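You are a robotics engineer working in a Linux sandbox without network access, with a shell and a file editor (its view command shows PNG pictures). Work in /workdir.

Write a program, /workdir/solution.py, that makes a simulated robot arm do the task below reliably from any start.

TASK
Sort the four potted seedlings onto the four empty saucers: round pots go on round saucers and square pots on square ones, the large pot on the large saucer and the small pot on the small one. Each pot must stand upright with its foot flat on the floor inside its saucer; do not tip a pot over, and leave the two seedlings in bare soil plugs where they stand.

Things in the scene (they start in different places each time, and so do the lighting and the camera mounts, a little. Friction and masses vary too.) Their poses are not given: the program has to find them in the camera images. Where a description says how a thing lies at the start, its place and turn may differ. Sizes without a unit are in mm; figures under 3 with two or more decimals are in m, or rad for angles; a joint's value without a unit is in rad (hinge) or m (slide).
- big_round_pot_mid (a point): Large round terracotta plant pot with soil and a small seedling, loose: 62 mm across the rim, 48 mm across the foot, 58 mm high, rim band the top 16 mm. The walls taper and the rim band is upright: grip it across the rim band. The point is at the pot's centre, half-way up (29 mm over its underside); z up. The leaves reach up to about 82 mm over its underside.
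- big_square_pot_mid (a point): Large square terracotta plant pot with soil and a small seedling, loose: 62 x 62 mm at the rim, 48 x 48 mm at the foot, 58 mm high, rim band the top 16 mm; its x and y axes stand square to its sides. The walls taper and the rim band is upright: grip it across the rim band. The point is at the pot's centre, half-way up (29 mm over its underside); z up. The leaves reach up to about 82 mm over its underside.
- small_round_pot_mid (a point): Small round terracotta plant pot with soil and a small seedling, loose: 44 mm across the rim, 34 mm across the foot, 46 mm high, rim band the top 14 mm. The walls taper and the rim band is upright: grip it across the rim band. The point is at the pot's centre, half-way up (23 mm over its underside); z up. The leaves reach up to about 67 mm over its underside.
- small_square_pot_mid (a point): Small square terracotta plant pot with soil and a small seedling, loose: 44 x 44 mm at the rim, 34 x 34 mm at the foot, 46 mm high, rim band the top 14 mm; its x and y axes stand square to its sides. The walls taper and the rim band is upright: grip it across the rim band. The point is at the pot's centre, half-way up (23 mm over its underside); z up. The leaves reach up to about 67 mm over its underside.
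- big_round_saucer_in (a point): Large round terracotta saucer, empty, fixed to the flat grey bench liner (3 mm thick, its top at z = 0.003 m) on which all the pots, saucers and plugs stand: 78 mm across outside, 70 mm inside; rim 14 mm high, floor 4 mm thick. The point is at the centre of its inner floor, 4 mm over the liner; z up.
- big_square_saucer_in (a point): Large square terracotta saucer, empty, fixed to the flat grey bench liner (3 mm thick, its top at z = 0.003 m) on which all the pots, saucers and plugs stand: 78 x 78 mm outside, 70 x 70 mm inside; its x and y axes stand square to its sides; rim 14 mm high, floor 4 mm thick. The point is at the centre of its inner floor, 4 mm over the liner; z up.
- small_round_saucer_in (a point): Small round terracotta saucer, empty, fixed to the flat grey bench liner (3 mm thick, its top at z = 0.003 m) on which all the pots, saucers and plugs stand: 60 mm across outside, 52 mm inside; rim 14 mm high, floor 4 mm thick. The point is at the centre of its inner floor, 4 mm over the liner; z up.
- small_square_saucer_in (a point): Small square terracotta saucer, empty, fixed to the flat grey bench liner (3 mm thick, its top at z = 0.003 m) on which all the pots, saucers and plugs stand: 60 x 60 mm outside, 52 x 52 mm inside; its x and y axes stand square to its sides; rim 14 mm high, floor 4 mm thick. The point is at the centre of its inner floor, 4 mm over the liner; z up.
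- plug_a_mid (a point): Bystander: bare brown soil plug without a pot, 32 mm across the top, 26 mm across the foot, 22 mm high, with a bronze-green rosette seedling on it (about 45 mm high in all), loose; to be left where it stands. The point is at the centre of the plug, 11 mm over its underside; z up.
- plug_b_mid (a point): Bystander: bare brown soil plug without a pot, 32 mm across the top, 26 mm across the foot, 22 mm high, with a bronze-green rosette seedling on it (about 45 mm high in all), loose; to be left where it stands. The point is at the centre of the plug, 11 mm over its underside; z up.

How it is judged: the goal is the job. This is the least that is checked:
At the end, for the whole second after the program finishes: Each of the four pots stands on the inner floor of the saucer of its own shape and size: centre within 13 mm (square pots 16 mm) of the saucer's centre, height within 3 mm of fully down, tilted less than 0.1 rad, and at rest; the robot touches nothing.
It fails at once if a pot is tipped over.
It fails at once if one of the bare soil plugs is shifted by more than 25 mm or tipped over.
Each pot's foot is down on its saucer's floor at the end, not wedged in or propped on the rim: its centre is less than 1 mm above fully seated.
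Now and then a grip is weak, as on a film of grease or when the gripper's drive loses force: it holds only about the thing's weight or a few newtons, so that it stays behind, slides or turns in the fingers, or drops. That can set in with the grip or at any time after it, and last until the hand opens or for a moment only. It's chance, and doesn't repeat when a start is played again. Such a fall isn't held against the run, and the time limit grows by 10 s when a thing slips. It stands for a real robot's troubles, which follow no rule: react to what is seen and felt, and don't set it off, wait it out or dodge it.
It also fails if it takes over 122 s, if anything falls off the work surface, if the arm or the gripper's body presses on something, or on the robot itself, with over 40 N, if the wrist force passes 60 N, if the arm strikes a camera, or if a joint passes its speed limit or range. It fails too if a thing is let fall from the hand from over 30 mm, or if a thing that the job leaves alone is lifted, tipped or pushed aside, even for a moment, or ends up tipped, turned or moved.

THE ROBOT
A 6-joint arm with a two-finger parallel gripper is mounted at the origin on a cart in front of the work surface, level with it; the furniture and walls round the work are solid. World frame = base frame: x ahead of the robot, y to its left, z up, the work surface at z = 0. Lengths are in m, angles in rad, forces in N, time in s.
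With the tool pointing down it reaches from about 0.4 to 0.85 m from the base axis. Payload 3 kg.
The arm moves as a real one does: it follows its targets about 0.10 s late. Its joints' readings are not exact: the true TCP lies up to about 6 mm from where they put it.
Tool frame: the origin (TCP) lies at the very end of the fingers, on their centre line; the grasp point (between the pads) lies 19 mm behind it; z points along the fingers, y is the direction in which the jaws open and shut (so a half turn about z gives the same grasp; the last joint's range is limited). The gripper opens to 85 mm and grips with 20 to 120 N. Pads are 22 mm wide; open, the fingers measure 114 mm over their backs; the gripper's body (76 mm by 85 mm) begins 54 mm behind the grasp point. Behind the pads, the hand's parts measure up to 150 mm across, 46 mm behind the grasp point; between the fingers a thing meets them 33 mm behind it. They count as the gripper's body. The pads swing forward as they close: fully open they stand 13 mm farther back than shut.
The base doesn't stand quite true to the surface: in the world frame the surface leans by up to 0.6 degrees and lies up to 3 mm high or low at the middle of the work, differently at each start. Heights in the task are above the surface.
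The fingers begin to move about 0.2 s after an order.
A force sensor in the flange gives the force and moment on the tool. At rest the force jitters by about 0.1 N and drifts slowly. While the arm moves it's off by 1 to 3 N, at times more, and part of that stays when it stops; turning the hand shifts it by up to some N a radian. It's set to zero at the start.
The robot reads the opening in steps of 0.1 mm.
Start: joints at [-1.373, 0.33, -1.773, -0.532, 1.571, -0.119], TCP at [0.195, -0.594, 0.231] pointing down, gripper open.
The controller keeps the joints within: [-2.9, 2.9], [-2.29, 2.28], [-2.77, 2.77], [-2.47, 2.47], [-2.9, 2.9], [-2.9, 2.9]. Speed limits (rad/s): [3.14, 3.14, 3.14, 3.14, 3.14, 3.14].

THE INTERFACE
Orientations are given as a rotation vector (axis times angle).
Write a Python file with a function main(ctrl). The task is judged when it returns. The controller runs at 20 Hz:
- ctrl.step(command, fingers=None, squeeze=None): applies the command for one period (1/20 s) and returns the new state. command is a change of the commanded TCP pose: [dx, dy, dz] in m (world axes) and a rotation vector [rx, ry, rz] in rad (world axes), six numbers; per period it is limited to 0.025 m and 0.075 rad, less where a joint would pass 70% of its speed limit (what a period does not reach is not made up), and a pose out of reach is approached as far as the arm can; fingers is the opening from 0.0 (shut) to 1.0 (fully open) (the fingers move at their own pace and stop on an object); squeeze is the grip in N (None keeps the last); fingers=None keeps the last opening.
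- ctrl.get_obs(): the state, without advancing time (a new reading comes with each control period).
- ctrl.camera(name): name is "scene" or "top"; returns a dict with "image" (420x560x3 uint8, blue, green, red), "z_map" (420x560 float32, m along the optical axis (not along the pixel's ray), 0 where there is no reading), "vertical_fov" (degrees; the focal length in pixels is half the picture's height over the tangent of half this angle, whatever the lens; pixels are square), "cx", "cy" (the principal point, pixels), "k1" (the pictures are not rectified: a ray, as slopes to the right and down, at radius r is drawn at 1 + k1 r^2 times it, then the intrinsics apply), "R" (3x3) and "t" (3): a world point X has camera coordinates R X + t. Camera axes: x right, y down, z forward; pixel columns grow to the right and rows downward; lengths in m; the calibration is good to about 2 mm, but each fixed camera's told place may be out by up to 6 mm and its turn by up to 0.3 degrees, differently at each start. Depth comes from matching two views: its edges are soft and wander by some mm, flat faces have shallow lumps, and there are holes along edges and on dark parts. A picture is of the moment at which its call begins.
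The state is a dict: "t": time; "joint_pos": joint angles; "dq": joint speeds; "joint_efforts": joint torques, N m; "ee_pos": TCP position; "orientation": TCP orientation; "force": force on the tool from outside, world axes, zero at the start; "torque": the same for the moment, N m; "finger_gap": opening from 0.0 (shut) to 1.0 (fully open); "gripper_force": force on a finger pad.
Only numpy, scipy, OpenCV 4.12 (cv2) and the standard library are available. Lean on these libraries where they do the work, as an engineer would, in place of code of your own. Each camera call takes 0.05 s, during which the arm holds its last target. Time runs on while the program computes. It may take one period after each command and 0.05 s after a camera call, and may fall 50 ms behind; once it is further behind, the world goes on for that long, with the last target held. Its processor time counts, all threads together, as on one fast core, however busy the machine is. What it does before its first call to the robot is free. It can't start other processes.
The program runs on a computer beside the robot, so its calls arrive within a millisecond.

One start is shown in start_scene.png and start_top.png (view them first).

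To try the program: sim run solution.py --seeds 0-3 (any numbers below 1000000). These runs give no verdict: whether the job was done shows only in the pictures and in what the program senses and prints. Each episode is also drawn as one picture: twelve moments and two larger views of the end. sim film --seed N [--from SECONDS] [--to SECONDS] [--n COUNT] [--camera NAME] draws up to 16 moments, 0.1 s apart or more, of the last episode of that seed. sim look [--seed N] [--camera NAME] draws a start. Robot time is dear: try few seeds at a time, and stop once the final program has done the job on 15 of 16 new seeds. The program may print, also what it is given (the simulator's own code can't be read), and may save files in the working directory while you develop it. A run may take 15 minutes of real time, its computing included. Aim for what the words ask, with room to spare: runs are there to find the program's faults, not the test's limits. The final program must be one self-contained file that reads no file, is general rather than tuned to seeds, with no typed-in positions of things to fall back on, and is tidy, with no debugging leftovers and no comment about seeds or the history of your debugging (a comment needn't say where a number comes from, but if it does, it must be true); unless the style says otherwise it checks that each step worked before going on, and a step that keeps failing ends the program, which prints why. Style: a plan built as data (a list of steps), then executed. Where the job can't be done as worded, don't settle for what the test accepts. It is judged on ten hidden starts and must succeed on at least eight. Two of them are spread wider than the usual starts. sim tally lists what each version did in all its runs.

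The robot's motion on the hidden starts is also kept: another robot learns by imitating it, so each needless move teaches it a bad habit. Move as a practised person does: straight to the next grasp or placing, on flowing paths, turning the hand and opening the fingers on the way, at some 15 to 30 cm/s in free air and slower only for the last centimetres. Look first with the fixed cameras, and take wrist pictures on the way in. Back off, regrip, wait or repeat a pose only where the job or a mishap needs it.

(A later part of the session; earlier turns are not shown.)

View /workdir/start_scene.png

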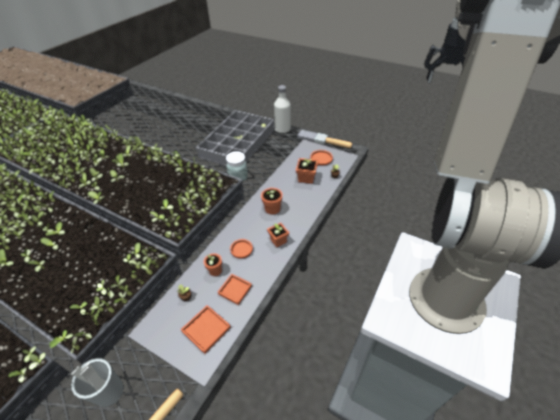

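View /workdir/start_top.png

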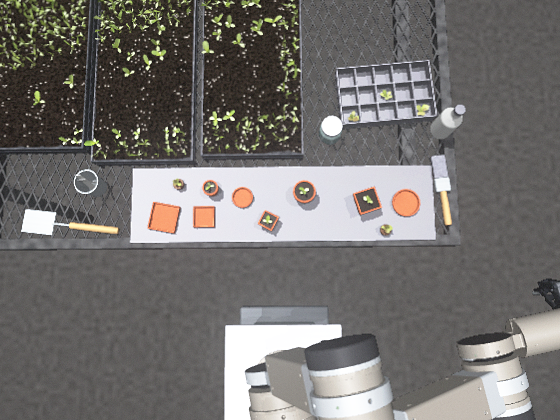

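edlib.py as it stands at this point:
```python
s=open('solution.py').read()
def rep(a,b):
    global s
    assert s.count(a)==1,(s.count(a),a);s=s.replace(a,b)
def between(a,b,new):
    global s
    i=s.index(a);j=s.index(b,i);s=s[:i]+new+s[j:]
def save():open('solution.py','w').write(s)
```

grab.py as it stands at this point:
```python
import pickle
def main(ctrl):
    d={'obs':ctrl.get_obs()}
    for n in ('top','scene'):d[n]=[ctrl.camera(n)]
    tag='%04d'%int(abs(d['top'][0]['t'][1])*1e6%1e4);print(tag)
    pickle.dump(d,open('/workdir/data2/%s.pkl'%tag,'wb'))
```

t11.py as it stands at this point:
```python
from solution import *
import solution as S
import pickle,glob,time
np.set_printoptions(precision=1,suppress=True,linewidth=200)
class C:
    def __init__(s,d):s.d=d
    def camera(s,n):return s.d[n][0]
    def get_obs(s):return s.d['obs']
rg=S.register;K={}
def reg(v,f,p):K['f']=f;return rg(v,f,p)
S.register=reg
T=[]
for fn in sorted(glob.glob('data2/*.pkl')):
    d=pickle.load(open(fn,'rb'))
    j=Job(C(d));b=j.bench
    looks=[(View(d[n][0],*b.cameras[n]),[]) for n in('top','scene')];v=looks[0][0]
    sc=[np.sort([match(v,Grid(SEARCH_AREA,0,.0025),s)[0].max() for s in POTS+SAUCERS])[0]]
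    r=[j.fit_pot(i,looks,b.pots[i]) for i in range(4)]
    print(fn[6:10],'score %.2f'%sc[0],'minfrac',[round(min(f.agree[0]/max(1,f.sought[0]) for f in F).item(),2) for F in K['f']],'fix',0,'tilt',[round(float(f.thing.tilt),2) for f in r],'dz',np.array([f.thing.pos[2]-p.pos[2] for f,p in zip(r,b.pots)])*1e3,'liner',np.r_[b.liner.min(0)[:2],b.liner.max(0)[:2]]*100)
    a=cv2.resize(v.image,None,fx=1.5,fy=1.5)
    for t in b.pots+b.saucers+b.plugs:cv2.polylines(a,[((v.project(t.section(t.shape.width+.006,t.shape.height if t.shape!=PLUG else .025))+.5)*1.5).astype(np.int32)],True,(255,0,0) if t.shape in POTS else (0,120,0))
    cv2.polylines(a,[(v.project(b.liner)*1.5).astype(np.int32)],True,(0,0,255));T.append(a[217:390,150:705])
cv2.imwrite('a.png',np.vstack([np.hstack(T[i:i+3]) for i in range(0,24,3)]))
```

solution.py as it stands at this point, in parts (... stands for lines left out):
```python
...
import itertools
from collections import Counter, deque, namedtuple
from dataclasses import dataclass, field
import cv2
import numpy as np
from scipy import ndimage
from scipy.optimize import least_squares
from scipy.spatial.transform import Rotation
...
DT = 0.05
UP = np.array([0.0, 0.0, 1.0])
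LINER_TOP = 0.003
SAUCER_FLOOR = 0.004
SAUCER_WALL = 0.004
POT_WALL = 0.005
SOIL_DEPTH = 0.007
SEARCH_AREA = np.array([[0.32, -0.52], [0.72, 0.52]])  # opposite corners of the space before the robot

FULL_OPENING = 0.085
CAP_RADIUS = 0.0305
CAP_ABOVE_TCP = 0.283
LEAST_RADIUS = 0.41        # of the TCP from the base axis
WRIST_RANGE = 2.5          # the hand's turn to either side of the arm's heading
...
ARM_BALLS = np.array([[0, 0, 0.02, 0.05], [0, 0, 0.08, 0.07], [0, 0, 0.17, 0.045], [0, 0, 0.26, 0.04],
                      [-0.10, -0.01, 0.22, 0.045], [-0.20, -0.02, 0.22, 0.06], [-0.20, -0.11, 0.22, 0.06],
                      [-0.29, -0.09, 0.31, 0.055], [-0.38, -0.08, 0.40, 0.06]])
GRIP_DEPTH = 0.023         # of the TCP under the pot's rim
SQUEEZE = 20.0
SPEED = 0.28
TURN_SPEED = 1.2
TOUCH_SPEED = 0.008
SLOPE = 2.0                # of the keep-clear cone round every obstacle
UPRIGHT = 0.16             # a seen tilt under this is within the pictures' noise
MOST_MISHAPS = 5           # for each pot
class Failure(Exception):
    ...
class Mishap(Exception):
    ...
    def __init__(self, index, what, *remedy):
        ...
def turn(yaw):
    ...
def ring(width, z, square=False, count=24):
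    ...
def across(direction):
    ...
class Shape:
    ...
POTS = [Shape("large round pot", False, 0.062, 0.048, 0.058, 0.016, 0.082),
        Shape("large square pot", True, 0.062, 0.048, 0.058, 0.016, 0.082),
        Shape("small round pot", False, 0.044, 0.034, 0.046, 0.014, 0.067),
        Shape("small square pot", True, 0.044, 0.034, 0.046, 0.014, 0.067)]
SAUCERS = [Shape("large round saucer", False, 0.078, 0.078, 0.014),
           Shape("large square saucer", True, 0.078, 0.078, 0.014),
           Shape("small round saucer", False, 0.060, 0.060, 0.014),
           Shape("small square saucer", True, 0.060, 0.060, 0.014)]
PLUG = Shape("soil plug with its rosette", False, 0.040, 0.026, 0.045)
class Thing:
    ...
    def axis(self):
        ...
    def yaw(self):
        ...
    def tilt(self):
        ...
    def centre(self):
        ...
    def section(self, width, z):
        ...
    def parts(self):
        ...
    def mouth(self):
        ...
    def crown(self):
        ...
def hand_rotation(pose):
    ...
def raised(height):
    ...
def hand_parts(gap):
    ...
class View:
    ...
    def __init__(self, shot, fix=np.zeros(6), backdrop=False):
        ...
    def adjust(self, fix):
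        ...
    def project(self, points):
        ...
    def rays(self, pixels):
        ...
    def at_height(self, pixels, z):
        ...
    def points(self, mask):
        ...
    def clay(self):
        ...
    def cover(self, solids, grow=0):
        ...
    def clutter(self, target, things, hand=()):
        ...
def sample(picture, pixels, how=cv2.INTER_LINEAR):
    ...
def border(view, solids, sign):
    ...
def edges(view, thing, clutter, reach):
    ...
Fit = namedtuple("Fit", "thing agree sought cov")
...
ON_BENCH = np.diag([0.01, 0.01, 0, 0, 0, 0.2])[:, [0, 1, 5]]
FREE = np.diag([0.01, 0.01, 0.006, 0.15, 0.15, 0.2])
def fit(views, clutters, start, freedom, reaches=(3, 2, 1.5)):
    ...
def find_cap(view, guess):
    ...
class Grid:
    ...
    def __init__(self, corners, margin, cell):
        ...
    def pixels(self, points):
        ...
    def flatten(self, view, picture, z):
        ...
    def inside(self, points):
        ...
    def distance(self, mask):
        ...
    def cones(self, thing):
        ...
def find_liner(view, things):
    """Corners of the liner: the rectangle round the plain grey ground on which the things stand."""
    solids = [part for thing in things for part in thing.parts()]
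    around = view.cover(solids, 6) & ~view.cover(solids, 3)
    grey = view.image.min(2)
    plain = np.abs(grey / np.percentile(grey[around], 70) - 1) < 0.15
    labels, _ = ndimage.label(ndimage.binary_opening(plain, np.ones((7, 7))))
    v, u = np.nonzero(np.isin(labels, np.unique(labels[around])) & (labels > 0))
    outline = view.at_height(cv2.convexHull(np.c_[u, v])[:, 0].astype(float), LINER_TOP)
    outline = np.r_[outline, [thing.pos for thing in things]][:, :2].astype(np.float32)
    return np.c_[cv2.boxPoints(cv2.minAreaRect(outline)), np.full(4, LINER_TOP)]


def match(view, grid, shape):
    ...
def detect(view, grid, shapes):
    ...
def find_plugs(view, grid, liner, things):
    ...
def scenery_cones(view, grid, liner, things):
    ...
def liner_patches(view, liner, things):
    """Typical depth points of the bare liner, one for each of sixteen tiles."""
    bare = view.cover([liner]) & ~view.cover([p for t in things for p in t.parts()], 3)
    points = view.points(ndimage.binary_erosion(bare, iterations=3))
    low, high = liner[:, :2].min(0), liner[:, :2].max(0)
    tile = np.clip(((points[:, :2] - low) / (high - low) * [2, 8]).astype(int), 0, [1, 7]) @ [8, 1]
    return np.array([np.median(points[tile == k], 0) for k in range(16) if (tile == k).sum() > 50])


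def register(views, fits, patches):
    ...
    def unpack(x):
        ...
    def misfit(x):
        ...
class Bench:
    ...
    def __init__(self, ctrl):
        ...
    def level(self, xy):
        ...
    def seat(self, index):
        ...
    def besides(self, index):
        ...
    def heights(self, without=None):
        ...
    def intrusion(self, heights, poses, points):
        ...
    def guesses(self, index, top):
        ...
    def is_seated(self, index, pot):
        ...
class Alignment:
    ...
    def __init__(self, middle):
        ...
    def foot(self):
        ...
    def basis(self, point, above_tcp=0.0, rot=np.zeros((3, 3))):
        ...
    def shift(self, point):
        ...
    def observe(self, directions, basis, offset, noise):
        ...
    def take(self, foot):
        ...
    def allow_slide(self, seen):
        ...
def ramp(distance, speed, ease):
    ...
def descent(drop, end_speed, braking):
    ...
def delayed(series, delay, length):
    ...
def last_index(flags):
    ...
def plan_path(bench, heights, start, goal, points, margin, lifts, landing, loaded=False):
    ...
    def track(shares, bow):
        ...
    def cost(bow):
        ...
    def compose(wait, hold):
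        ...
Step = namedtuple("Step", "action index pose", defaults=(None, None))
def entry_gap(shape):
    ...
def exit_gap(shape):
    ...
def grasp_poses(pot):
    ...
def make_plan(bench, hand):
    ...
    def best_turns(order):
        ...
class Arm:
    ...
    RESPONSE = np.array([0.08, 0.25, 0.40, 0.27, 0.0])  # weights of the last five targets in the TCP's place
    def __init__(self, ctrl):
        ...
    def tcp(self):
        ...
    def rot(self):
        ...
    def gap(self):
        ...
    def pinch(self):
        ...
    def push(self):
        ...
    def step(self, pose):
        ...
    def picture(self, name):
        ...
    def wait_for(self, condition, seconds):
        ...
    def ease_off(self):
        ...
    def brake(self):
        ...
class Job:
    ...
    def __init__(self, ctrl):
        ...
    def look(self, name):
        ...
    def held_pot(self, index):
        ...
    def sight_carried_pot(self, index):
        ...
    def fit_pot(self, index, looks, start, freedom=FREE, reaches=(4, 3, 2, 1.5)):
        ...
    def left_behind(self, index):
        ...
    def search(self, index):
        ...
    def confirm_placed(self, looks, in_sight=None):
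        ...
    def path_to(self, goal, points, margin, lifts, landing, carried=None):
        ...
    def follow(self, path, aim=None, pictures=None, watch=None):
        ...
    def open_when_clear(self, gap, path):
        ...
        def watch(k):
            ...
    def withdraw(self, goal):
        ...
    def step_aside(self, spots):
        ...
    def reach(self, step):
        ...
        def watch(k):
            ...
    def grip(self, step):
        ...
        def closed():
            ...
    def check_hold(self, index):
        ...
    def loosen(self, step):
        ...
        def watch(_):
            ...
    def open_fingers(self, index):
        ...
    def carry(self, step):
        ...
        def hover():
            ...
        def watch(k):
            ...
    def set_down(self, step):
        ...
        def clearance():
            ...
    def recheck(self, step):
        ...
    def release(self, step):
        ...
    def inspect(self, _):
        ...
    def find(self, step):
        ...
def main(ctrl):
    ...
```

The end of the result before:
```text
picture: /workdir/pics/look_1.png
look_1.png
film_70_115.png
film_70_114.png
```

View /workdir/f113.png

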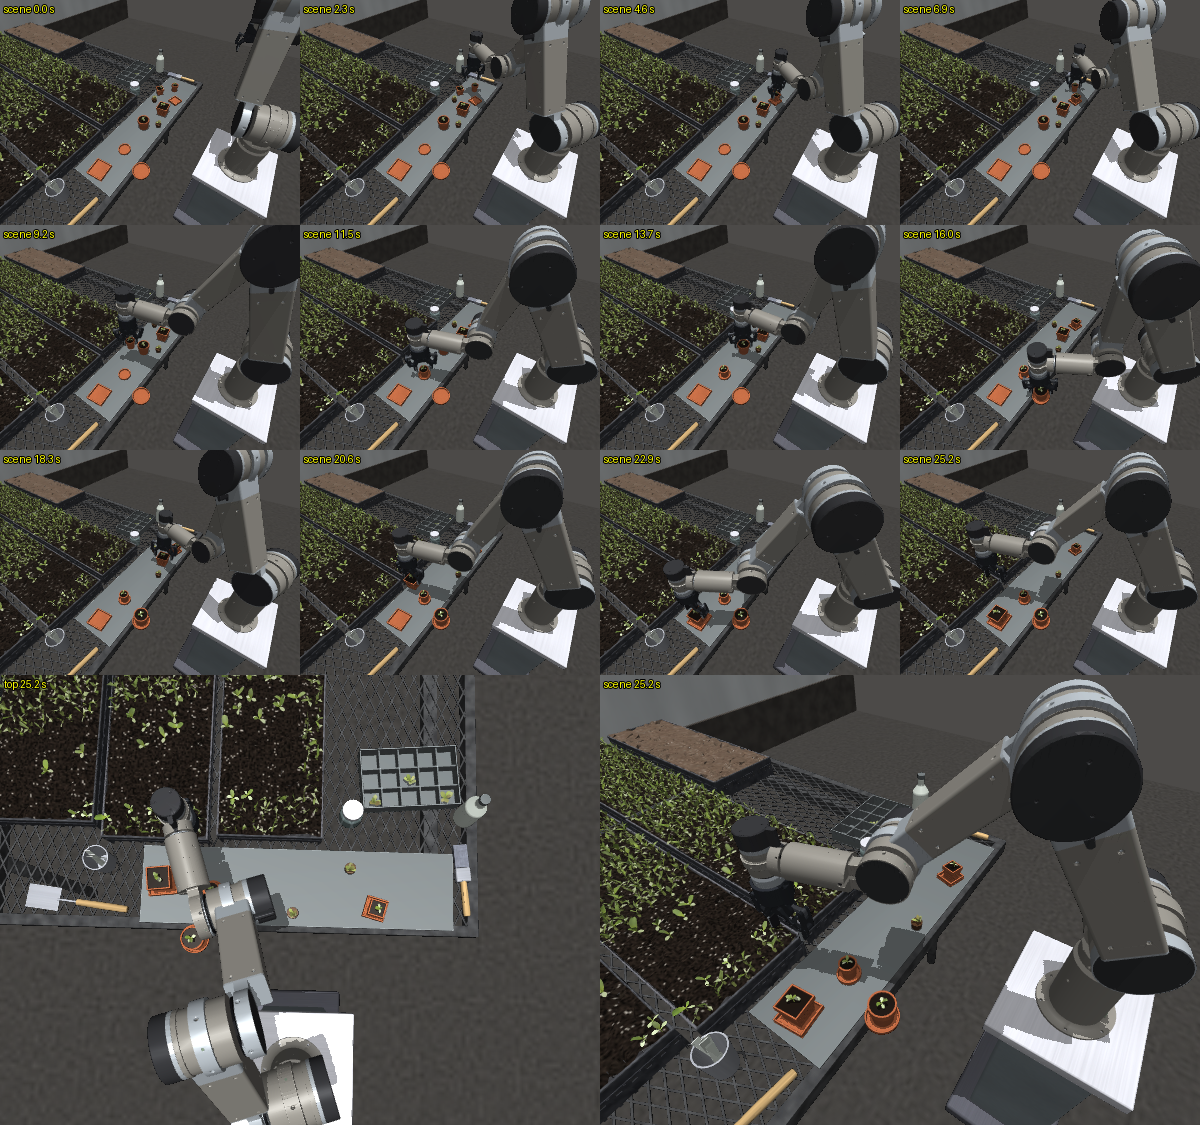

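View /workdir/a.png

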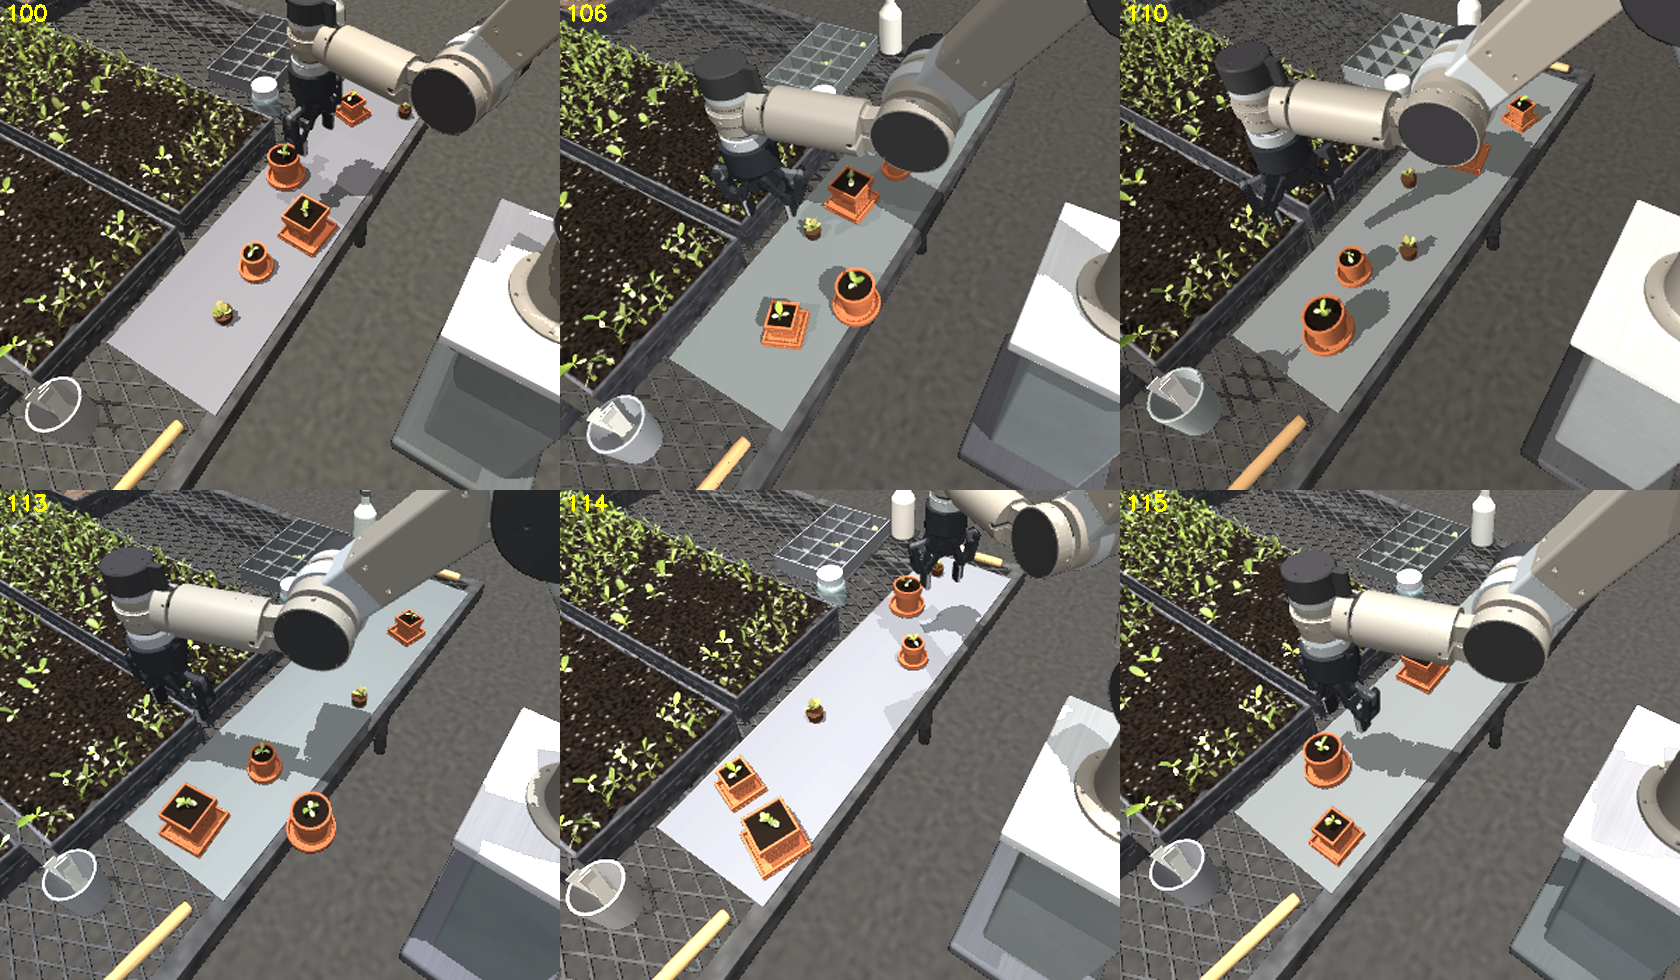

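```bash
cd /workdir; mkdir -p looks; for s in $(seq 200 247); do f=$(sim look --seed $s --camera top | awk '{print $2}'); cp $f looks/$s.png; done; python3 - <<'E'
import cv2,numpy as np
T=[]
for s in range(200,248):
    im=cv2.imread('looks/%d.png'%s);im=cv2.resize(im,(560,420))[125:290,85:495].copy();cv2.putText(im,str(s),(0,14),0,.5,(0,255,255));T.append(im)
cv2.imwrite('a.png',np.vstack([np.hstack(T[i:i+4]) for i in range(0,48,4)]))
E
```

View /workdir/a.png

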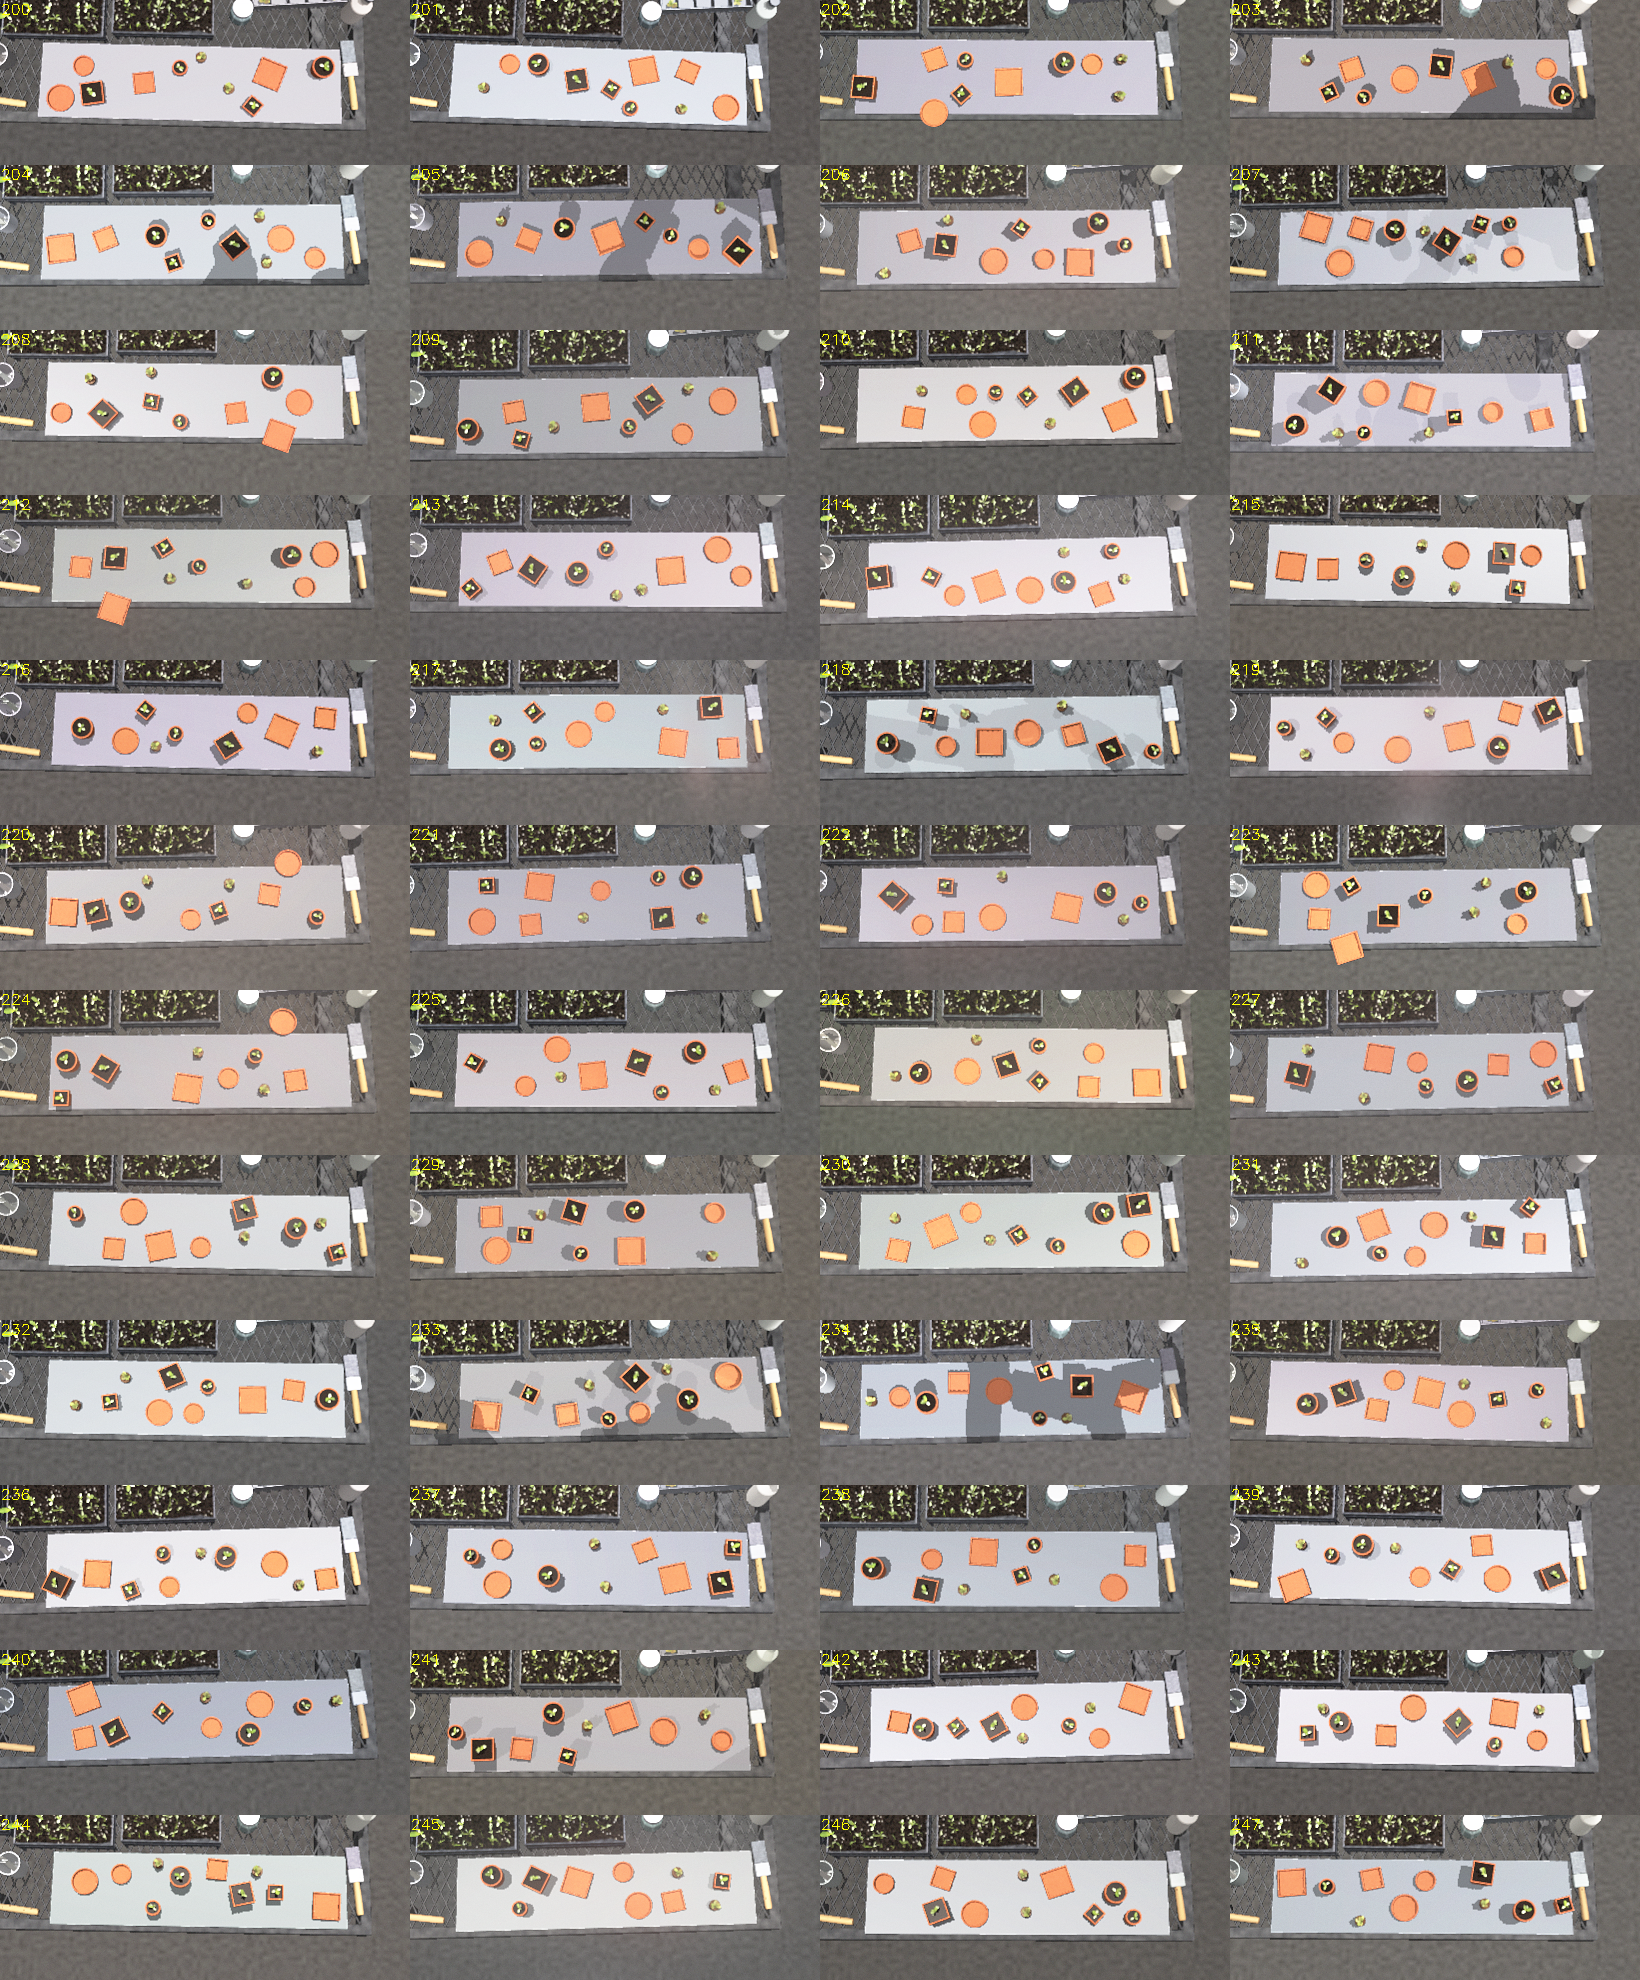

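```bash
cd /workdir; cp solution.py v1.py; cat > ed10.py <<'E'
from edlib import *
rep("[[0.32, -0.52], [0.72, 0.52]]","[[0.25, -0.55], [0.75, 0.55]]")
between('    """Corners of the liner',"\n\ndef match",'''    """Corners of the liner: the rectangle round the lit, level grey ground on which the pots stand."""
    solids = [part for thing in things for part in thing.parts()]
    around = view.cover(solids, 6) & ~view.cover(solids, 3)
    grey = view.image.min(2)
    plain = (np.abs(grey / np.percentile(grey[around], 85) - 0.98) < 0.17) & (view.depth > 0)
    plain[plain] = np.abs(view.points(plain)[:, 2] - LINER_TOP) < 0.03
    labels, _ = ndimage.label(ndimage.binary_opening(cv2.medianBlur(plain.view(np.uint8), 3), np.ones((7, 7))))
    v, u = np.nonzero(np.isin(labels, np.unique(labels[around])) & (labels > 0))
    ground = np.r_[view.at_height(np.c_[u, v], LINER_TOP), [thing.pos for thing in things if thing.shape in POTS]]
    return np.c_[cv2.boxPoints(cv2.minAreaRect(ground[:, :2].astype(np.float32))), np.full(4, LINER_TOP)]
''')
rep('''iterations=3))
''','''iterations=3))
    points = points[np.abs(points[:, 2] - LINER_TOP) < 0.03]
''')
save()
E
python3 ed10.py; mv data2 data2a; mkdir data2; sim run grab.py --seeds 113,203,212,220,224,226,229,233,234 | grep -v -e peaks -e printed | paste - - | cut -c1-40; cp data2a/* data2/; sed -i 's/range(0,24,3)/range(0,33,3)/;s/a\[217:390,150:705\]/a[200:400,150:705]/' t11.py; python3 t11.py | cut -c1-170
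```

View /workdir/a.png

```text
seed 113: ran (1.4 s)	    6762
seed 203: ran (1.4 s)	    6374
seed 212: ran (1.4 s)	    6161
seed 220: ran (1.4 s)	    0476
seed 224: ran (1.4 s)	    9441
seed 226: ran (1.4 s)	    5129
seed 229: ran (1.4 s)	    1656
seed 233: ran (1.4 s)	    1669
seed 234: ran (1.4 s)	    7454
9 run	
0476 score 0.81 minfrac [0.93, 0.85] fix 0 tilt [0.02, 0.01, 0.05, 0.03] dz [-0.1 -1.  -1.8 -0.2] liner [ 38.  -42.6  59.3  42.5]
0498 score 0.80 minfrac [0.95, 0.78] fix 0 tilt [0.0, 0.03, 0.03, 0.01] dz [-1.1 -1.2 -0.6 -0.7] liner [ 38.  -42.6  59.5  42.7]
0571 score 0.77 minfrac [0.97, 0.84] fix 0 tilt [0.02, 0.06, 0.02, 0.05] dz [-0.5 -1.5 -1.3 -1.2] liner [ 38.1 -41.5  59.3  43.1]
0915 score 0.81 minfrac [0.9, 0.8] fix 0 tilt [0.02, 0.0, 0.03, 0.02] dz [ 0.  -1.   0.3  0. ] liner [ 37.6 -43.6  59.1  41.6]
0920 score 0.79 minfrac [0.92, 0.72] fix 0 tilt [0.06, 0.03, 0.07, 0.03] dz [ 1.  -0.6  0.5 -0.9] liner [ 37.8 -43.1  59.9  42.3]
1022 score 0.78 minfrac [0.88, 0.79] fix 0 tilt [0.02, 0.06, 0.06, 0.01] dz [-1.  -1.  -0.6 -0.7] liner [ 37.9 -42.5  59.3  43. ]
1125 score 0.71 minfrac [0.88, 0.87] fix 0 tilt [0.03, 0.08, 0.05, 0.03] dz [ 0.2 -0.2  0.2 -0.6] liner [ 37.6 -43.   59.7  42.8]
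1398 score 0.74 minfrac [0.96, 0.86] fix 0 tilt [0.02, 0.02, 0.02, 0.02] dz [ 0.1 -0.8  0.7 -0.2] liner [ 36.8 -42.9  58.4  41.8]
1656 score 0.84 minfrac [1.0, 0.96] fix 0 tilt [0.01, 0.01, 0.03, 0.01] dz [-0.3 -0.1  0.5  0. ] liner [ 37.7 -41.8  59.   42.7]
1669 score 0.84 minfrac [0.99, 0.88] fix 0 tilt [0.01, 0.01, 0.03, 0.03] dz [-1.  -0.9  0.5  0.4] liner [ 37.7 -41.9  58.9  43.7]
2504 score 0.74 minfrac [0.91, 0.87] fix 0 tilt [0.05, 0.05, 0.06, 0.01] dz [-0.2 -0.8  0.4 -0.1] liner [ 37.7 -42.5  58.8  42.8]
2579 score 0.78 minfrac [0.89, 0.84] fix 0 tilt [0.02, 0.03, 0.12, 0.01] dz [-0.6 -0.6 -3.3 -1.2] liner [ 37.4 -42.3  58.6  43. ]
2641 score 0.85 minfrac [0.99, 0.84] fix 0 tilt [0.02, 0.02, 0.03, 0.04] dz [-0.3 -0.6 -0.5 -1. ] liner [ 37.6 -42.4  59.2  43. ]
3629 score 0.78 minfrac [0.95, 0.87] fix 0 tilt [0.02, 0.07, 0.04, 0.02] dz [-0.2 -1.1 -0.4 -0.1] liner [ 38.  -43.2  59.4  42. ]
4037 score 0.80 minfrac [0.92, 0.8] fix 0 tilt [0.04, 0.01, 0.05, 0.04] dz [-0.1  0.1  1.3  0. ] liner [ 38.5 -42.5  59.9  43.6]
4135 score 0.78 minfrac [0.92, 0.73] fix 0 tilt [0.04, 0.02, 0.05, 0.06] dz [-0.2  0.1  0.2 -0.5] liner [ 37.6 -41.7  58.7  43.2]
4751 score 0.79 minfrac [0.9, 0.77] fix 0 tilt [0.04, 0.0, 0.03, 0.02] dz [-0.8  0.8  0.1  1.1] liner [ 38.3 -42.6  60.   43. ]
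5129 score 0.82 minfrac [1.0, 0.86] fix 0 tilt [0.02, 0.02, 0.03, 0.03] dz [-0.9 -0.5 -0.1 -0.2] liner [ 38.2 -43.3  59.9  42. ]
5645 score 0.76 minfrac [0.88, 0.91] fix 0 tilt [0.02, 0.05, 0.02, 0.01] dz [-0.1 -1.6 -0.6 -1.2] liner [ 37.9 -43.1  59.2  42. ]
6161 score 0.85 minfrac [0.91, 0.88] fix 0 tilt [0.04, 0.02, 0.06, 0.05] dz [ 0.2 -0.   1.   1.4] liner [ 38.1 -43.   59.4  42.6]
6307 score 0.79 minfrac [0.89, 0.88] fix 0 tilt [0.04, 0.01, 0.05, 0.03] dz [-0.4 -0.9  0.7 -0.6] liner [ 38.2 -42.1  59.6  43.3]
6374 score 0.79 minfrac [0.97, 0.9] fix 0 tilt [0.01, 0.01, 0.01, 0.04] dz [ 0.3  0.   0.4 -0.3] liner [ 37.5 -42.3  59.4  43.6]
6762 score 0.76 minfrac [0.88, 0.86] fix 0 tilt [0.02, 0.02, 0.08, 0.1] dz [-0.2 -0.3 -1.3 -0.6] liner [ 38.5 -42.5  59.9  43.1]
7351 score 0.78 minfrac [0.99, 0.89] fix 0 tilt [0.03, 0.0, 0.02, 0.02] dz [-0.3 -0.8 -0.9 -0.5] liner [ 37.9 -42.4  59.3  42.7]
7408 score 0.76 minfrac [0.88, 0.83] fix 0 tilt [0.02, 0.02, 0.01, 0.01] dz [-0.9 -1.  -1.3 -0.4] liner [ 37.6 -43.1  59.   42.4]
7454 score 0.79 minfrac [1.0, 0.87] fix 0 tilt [0.01, 0.03, 0.02, 0.03] dz [-0.1  0.1 -0.   1.6] liner [ 36.6 -43.   59.5  42.3]
7904 score 0.77 minfrac [1.0, 0.96] fix 0 tilt [0.01, 0.01, 0.01, 0.02] dz [-0.6 -0.4  0.3  1.7] liner [ 37.6 -43.7  59.3  41.9]
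8144 score 0.82 minfrac [0.89, 0.66] fix 0 tilt [0.05, 0.06, 0.07, 0.04] dz [-0.  -0.5  0.4  0.6] liner [ 37.8 -42.2  59.   42.5]
8447 score 0.79 minfrac [1.0, 0.87] fix 0 tilt [0.03, 0.01, 0.04, 0.02] dz [-0.4 -1.1  0.8 -0.1] liner [ 38.3 -42.5  59.9  42.8]
8621 score 0.80 minfrac [0.93, 0.83] fix 0 tilt [0.0, 0.01, 0.02, 0.02] dz [ 0.7 -0.   0.4 -1.1] liner [ 36.4 -42.8  58.9  42.6]
8660 score 0.71 minfrac [0.88, 0.76] fix 0 tilt [0.02, 0.04, 0.04, 0.03] dz [-1.5 -0.5 -0.4  0.3] liner [ 37.2 -42.1  59.6  43.7]
9387 score 0.77 minfrac [0.89, 0.67] fix 0 tilt [0.03, 0.07, 0.03, 0.02] dz [-0.6  1.   0.7 -1.3] liner [ 37.2 -42.4  58.7  42.9]
9441 score 0.82 minfrac [0.89, 0.95] fix 0 tilt [0.03, 0.08, 0.01, 0.02] dz [ 0.  -0.2 -1.1  0.2] liner [ 37.2 -42.6  58.7  41.9]
```

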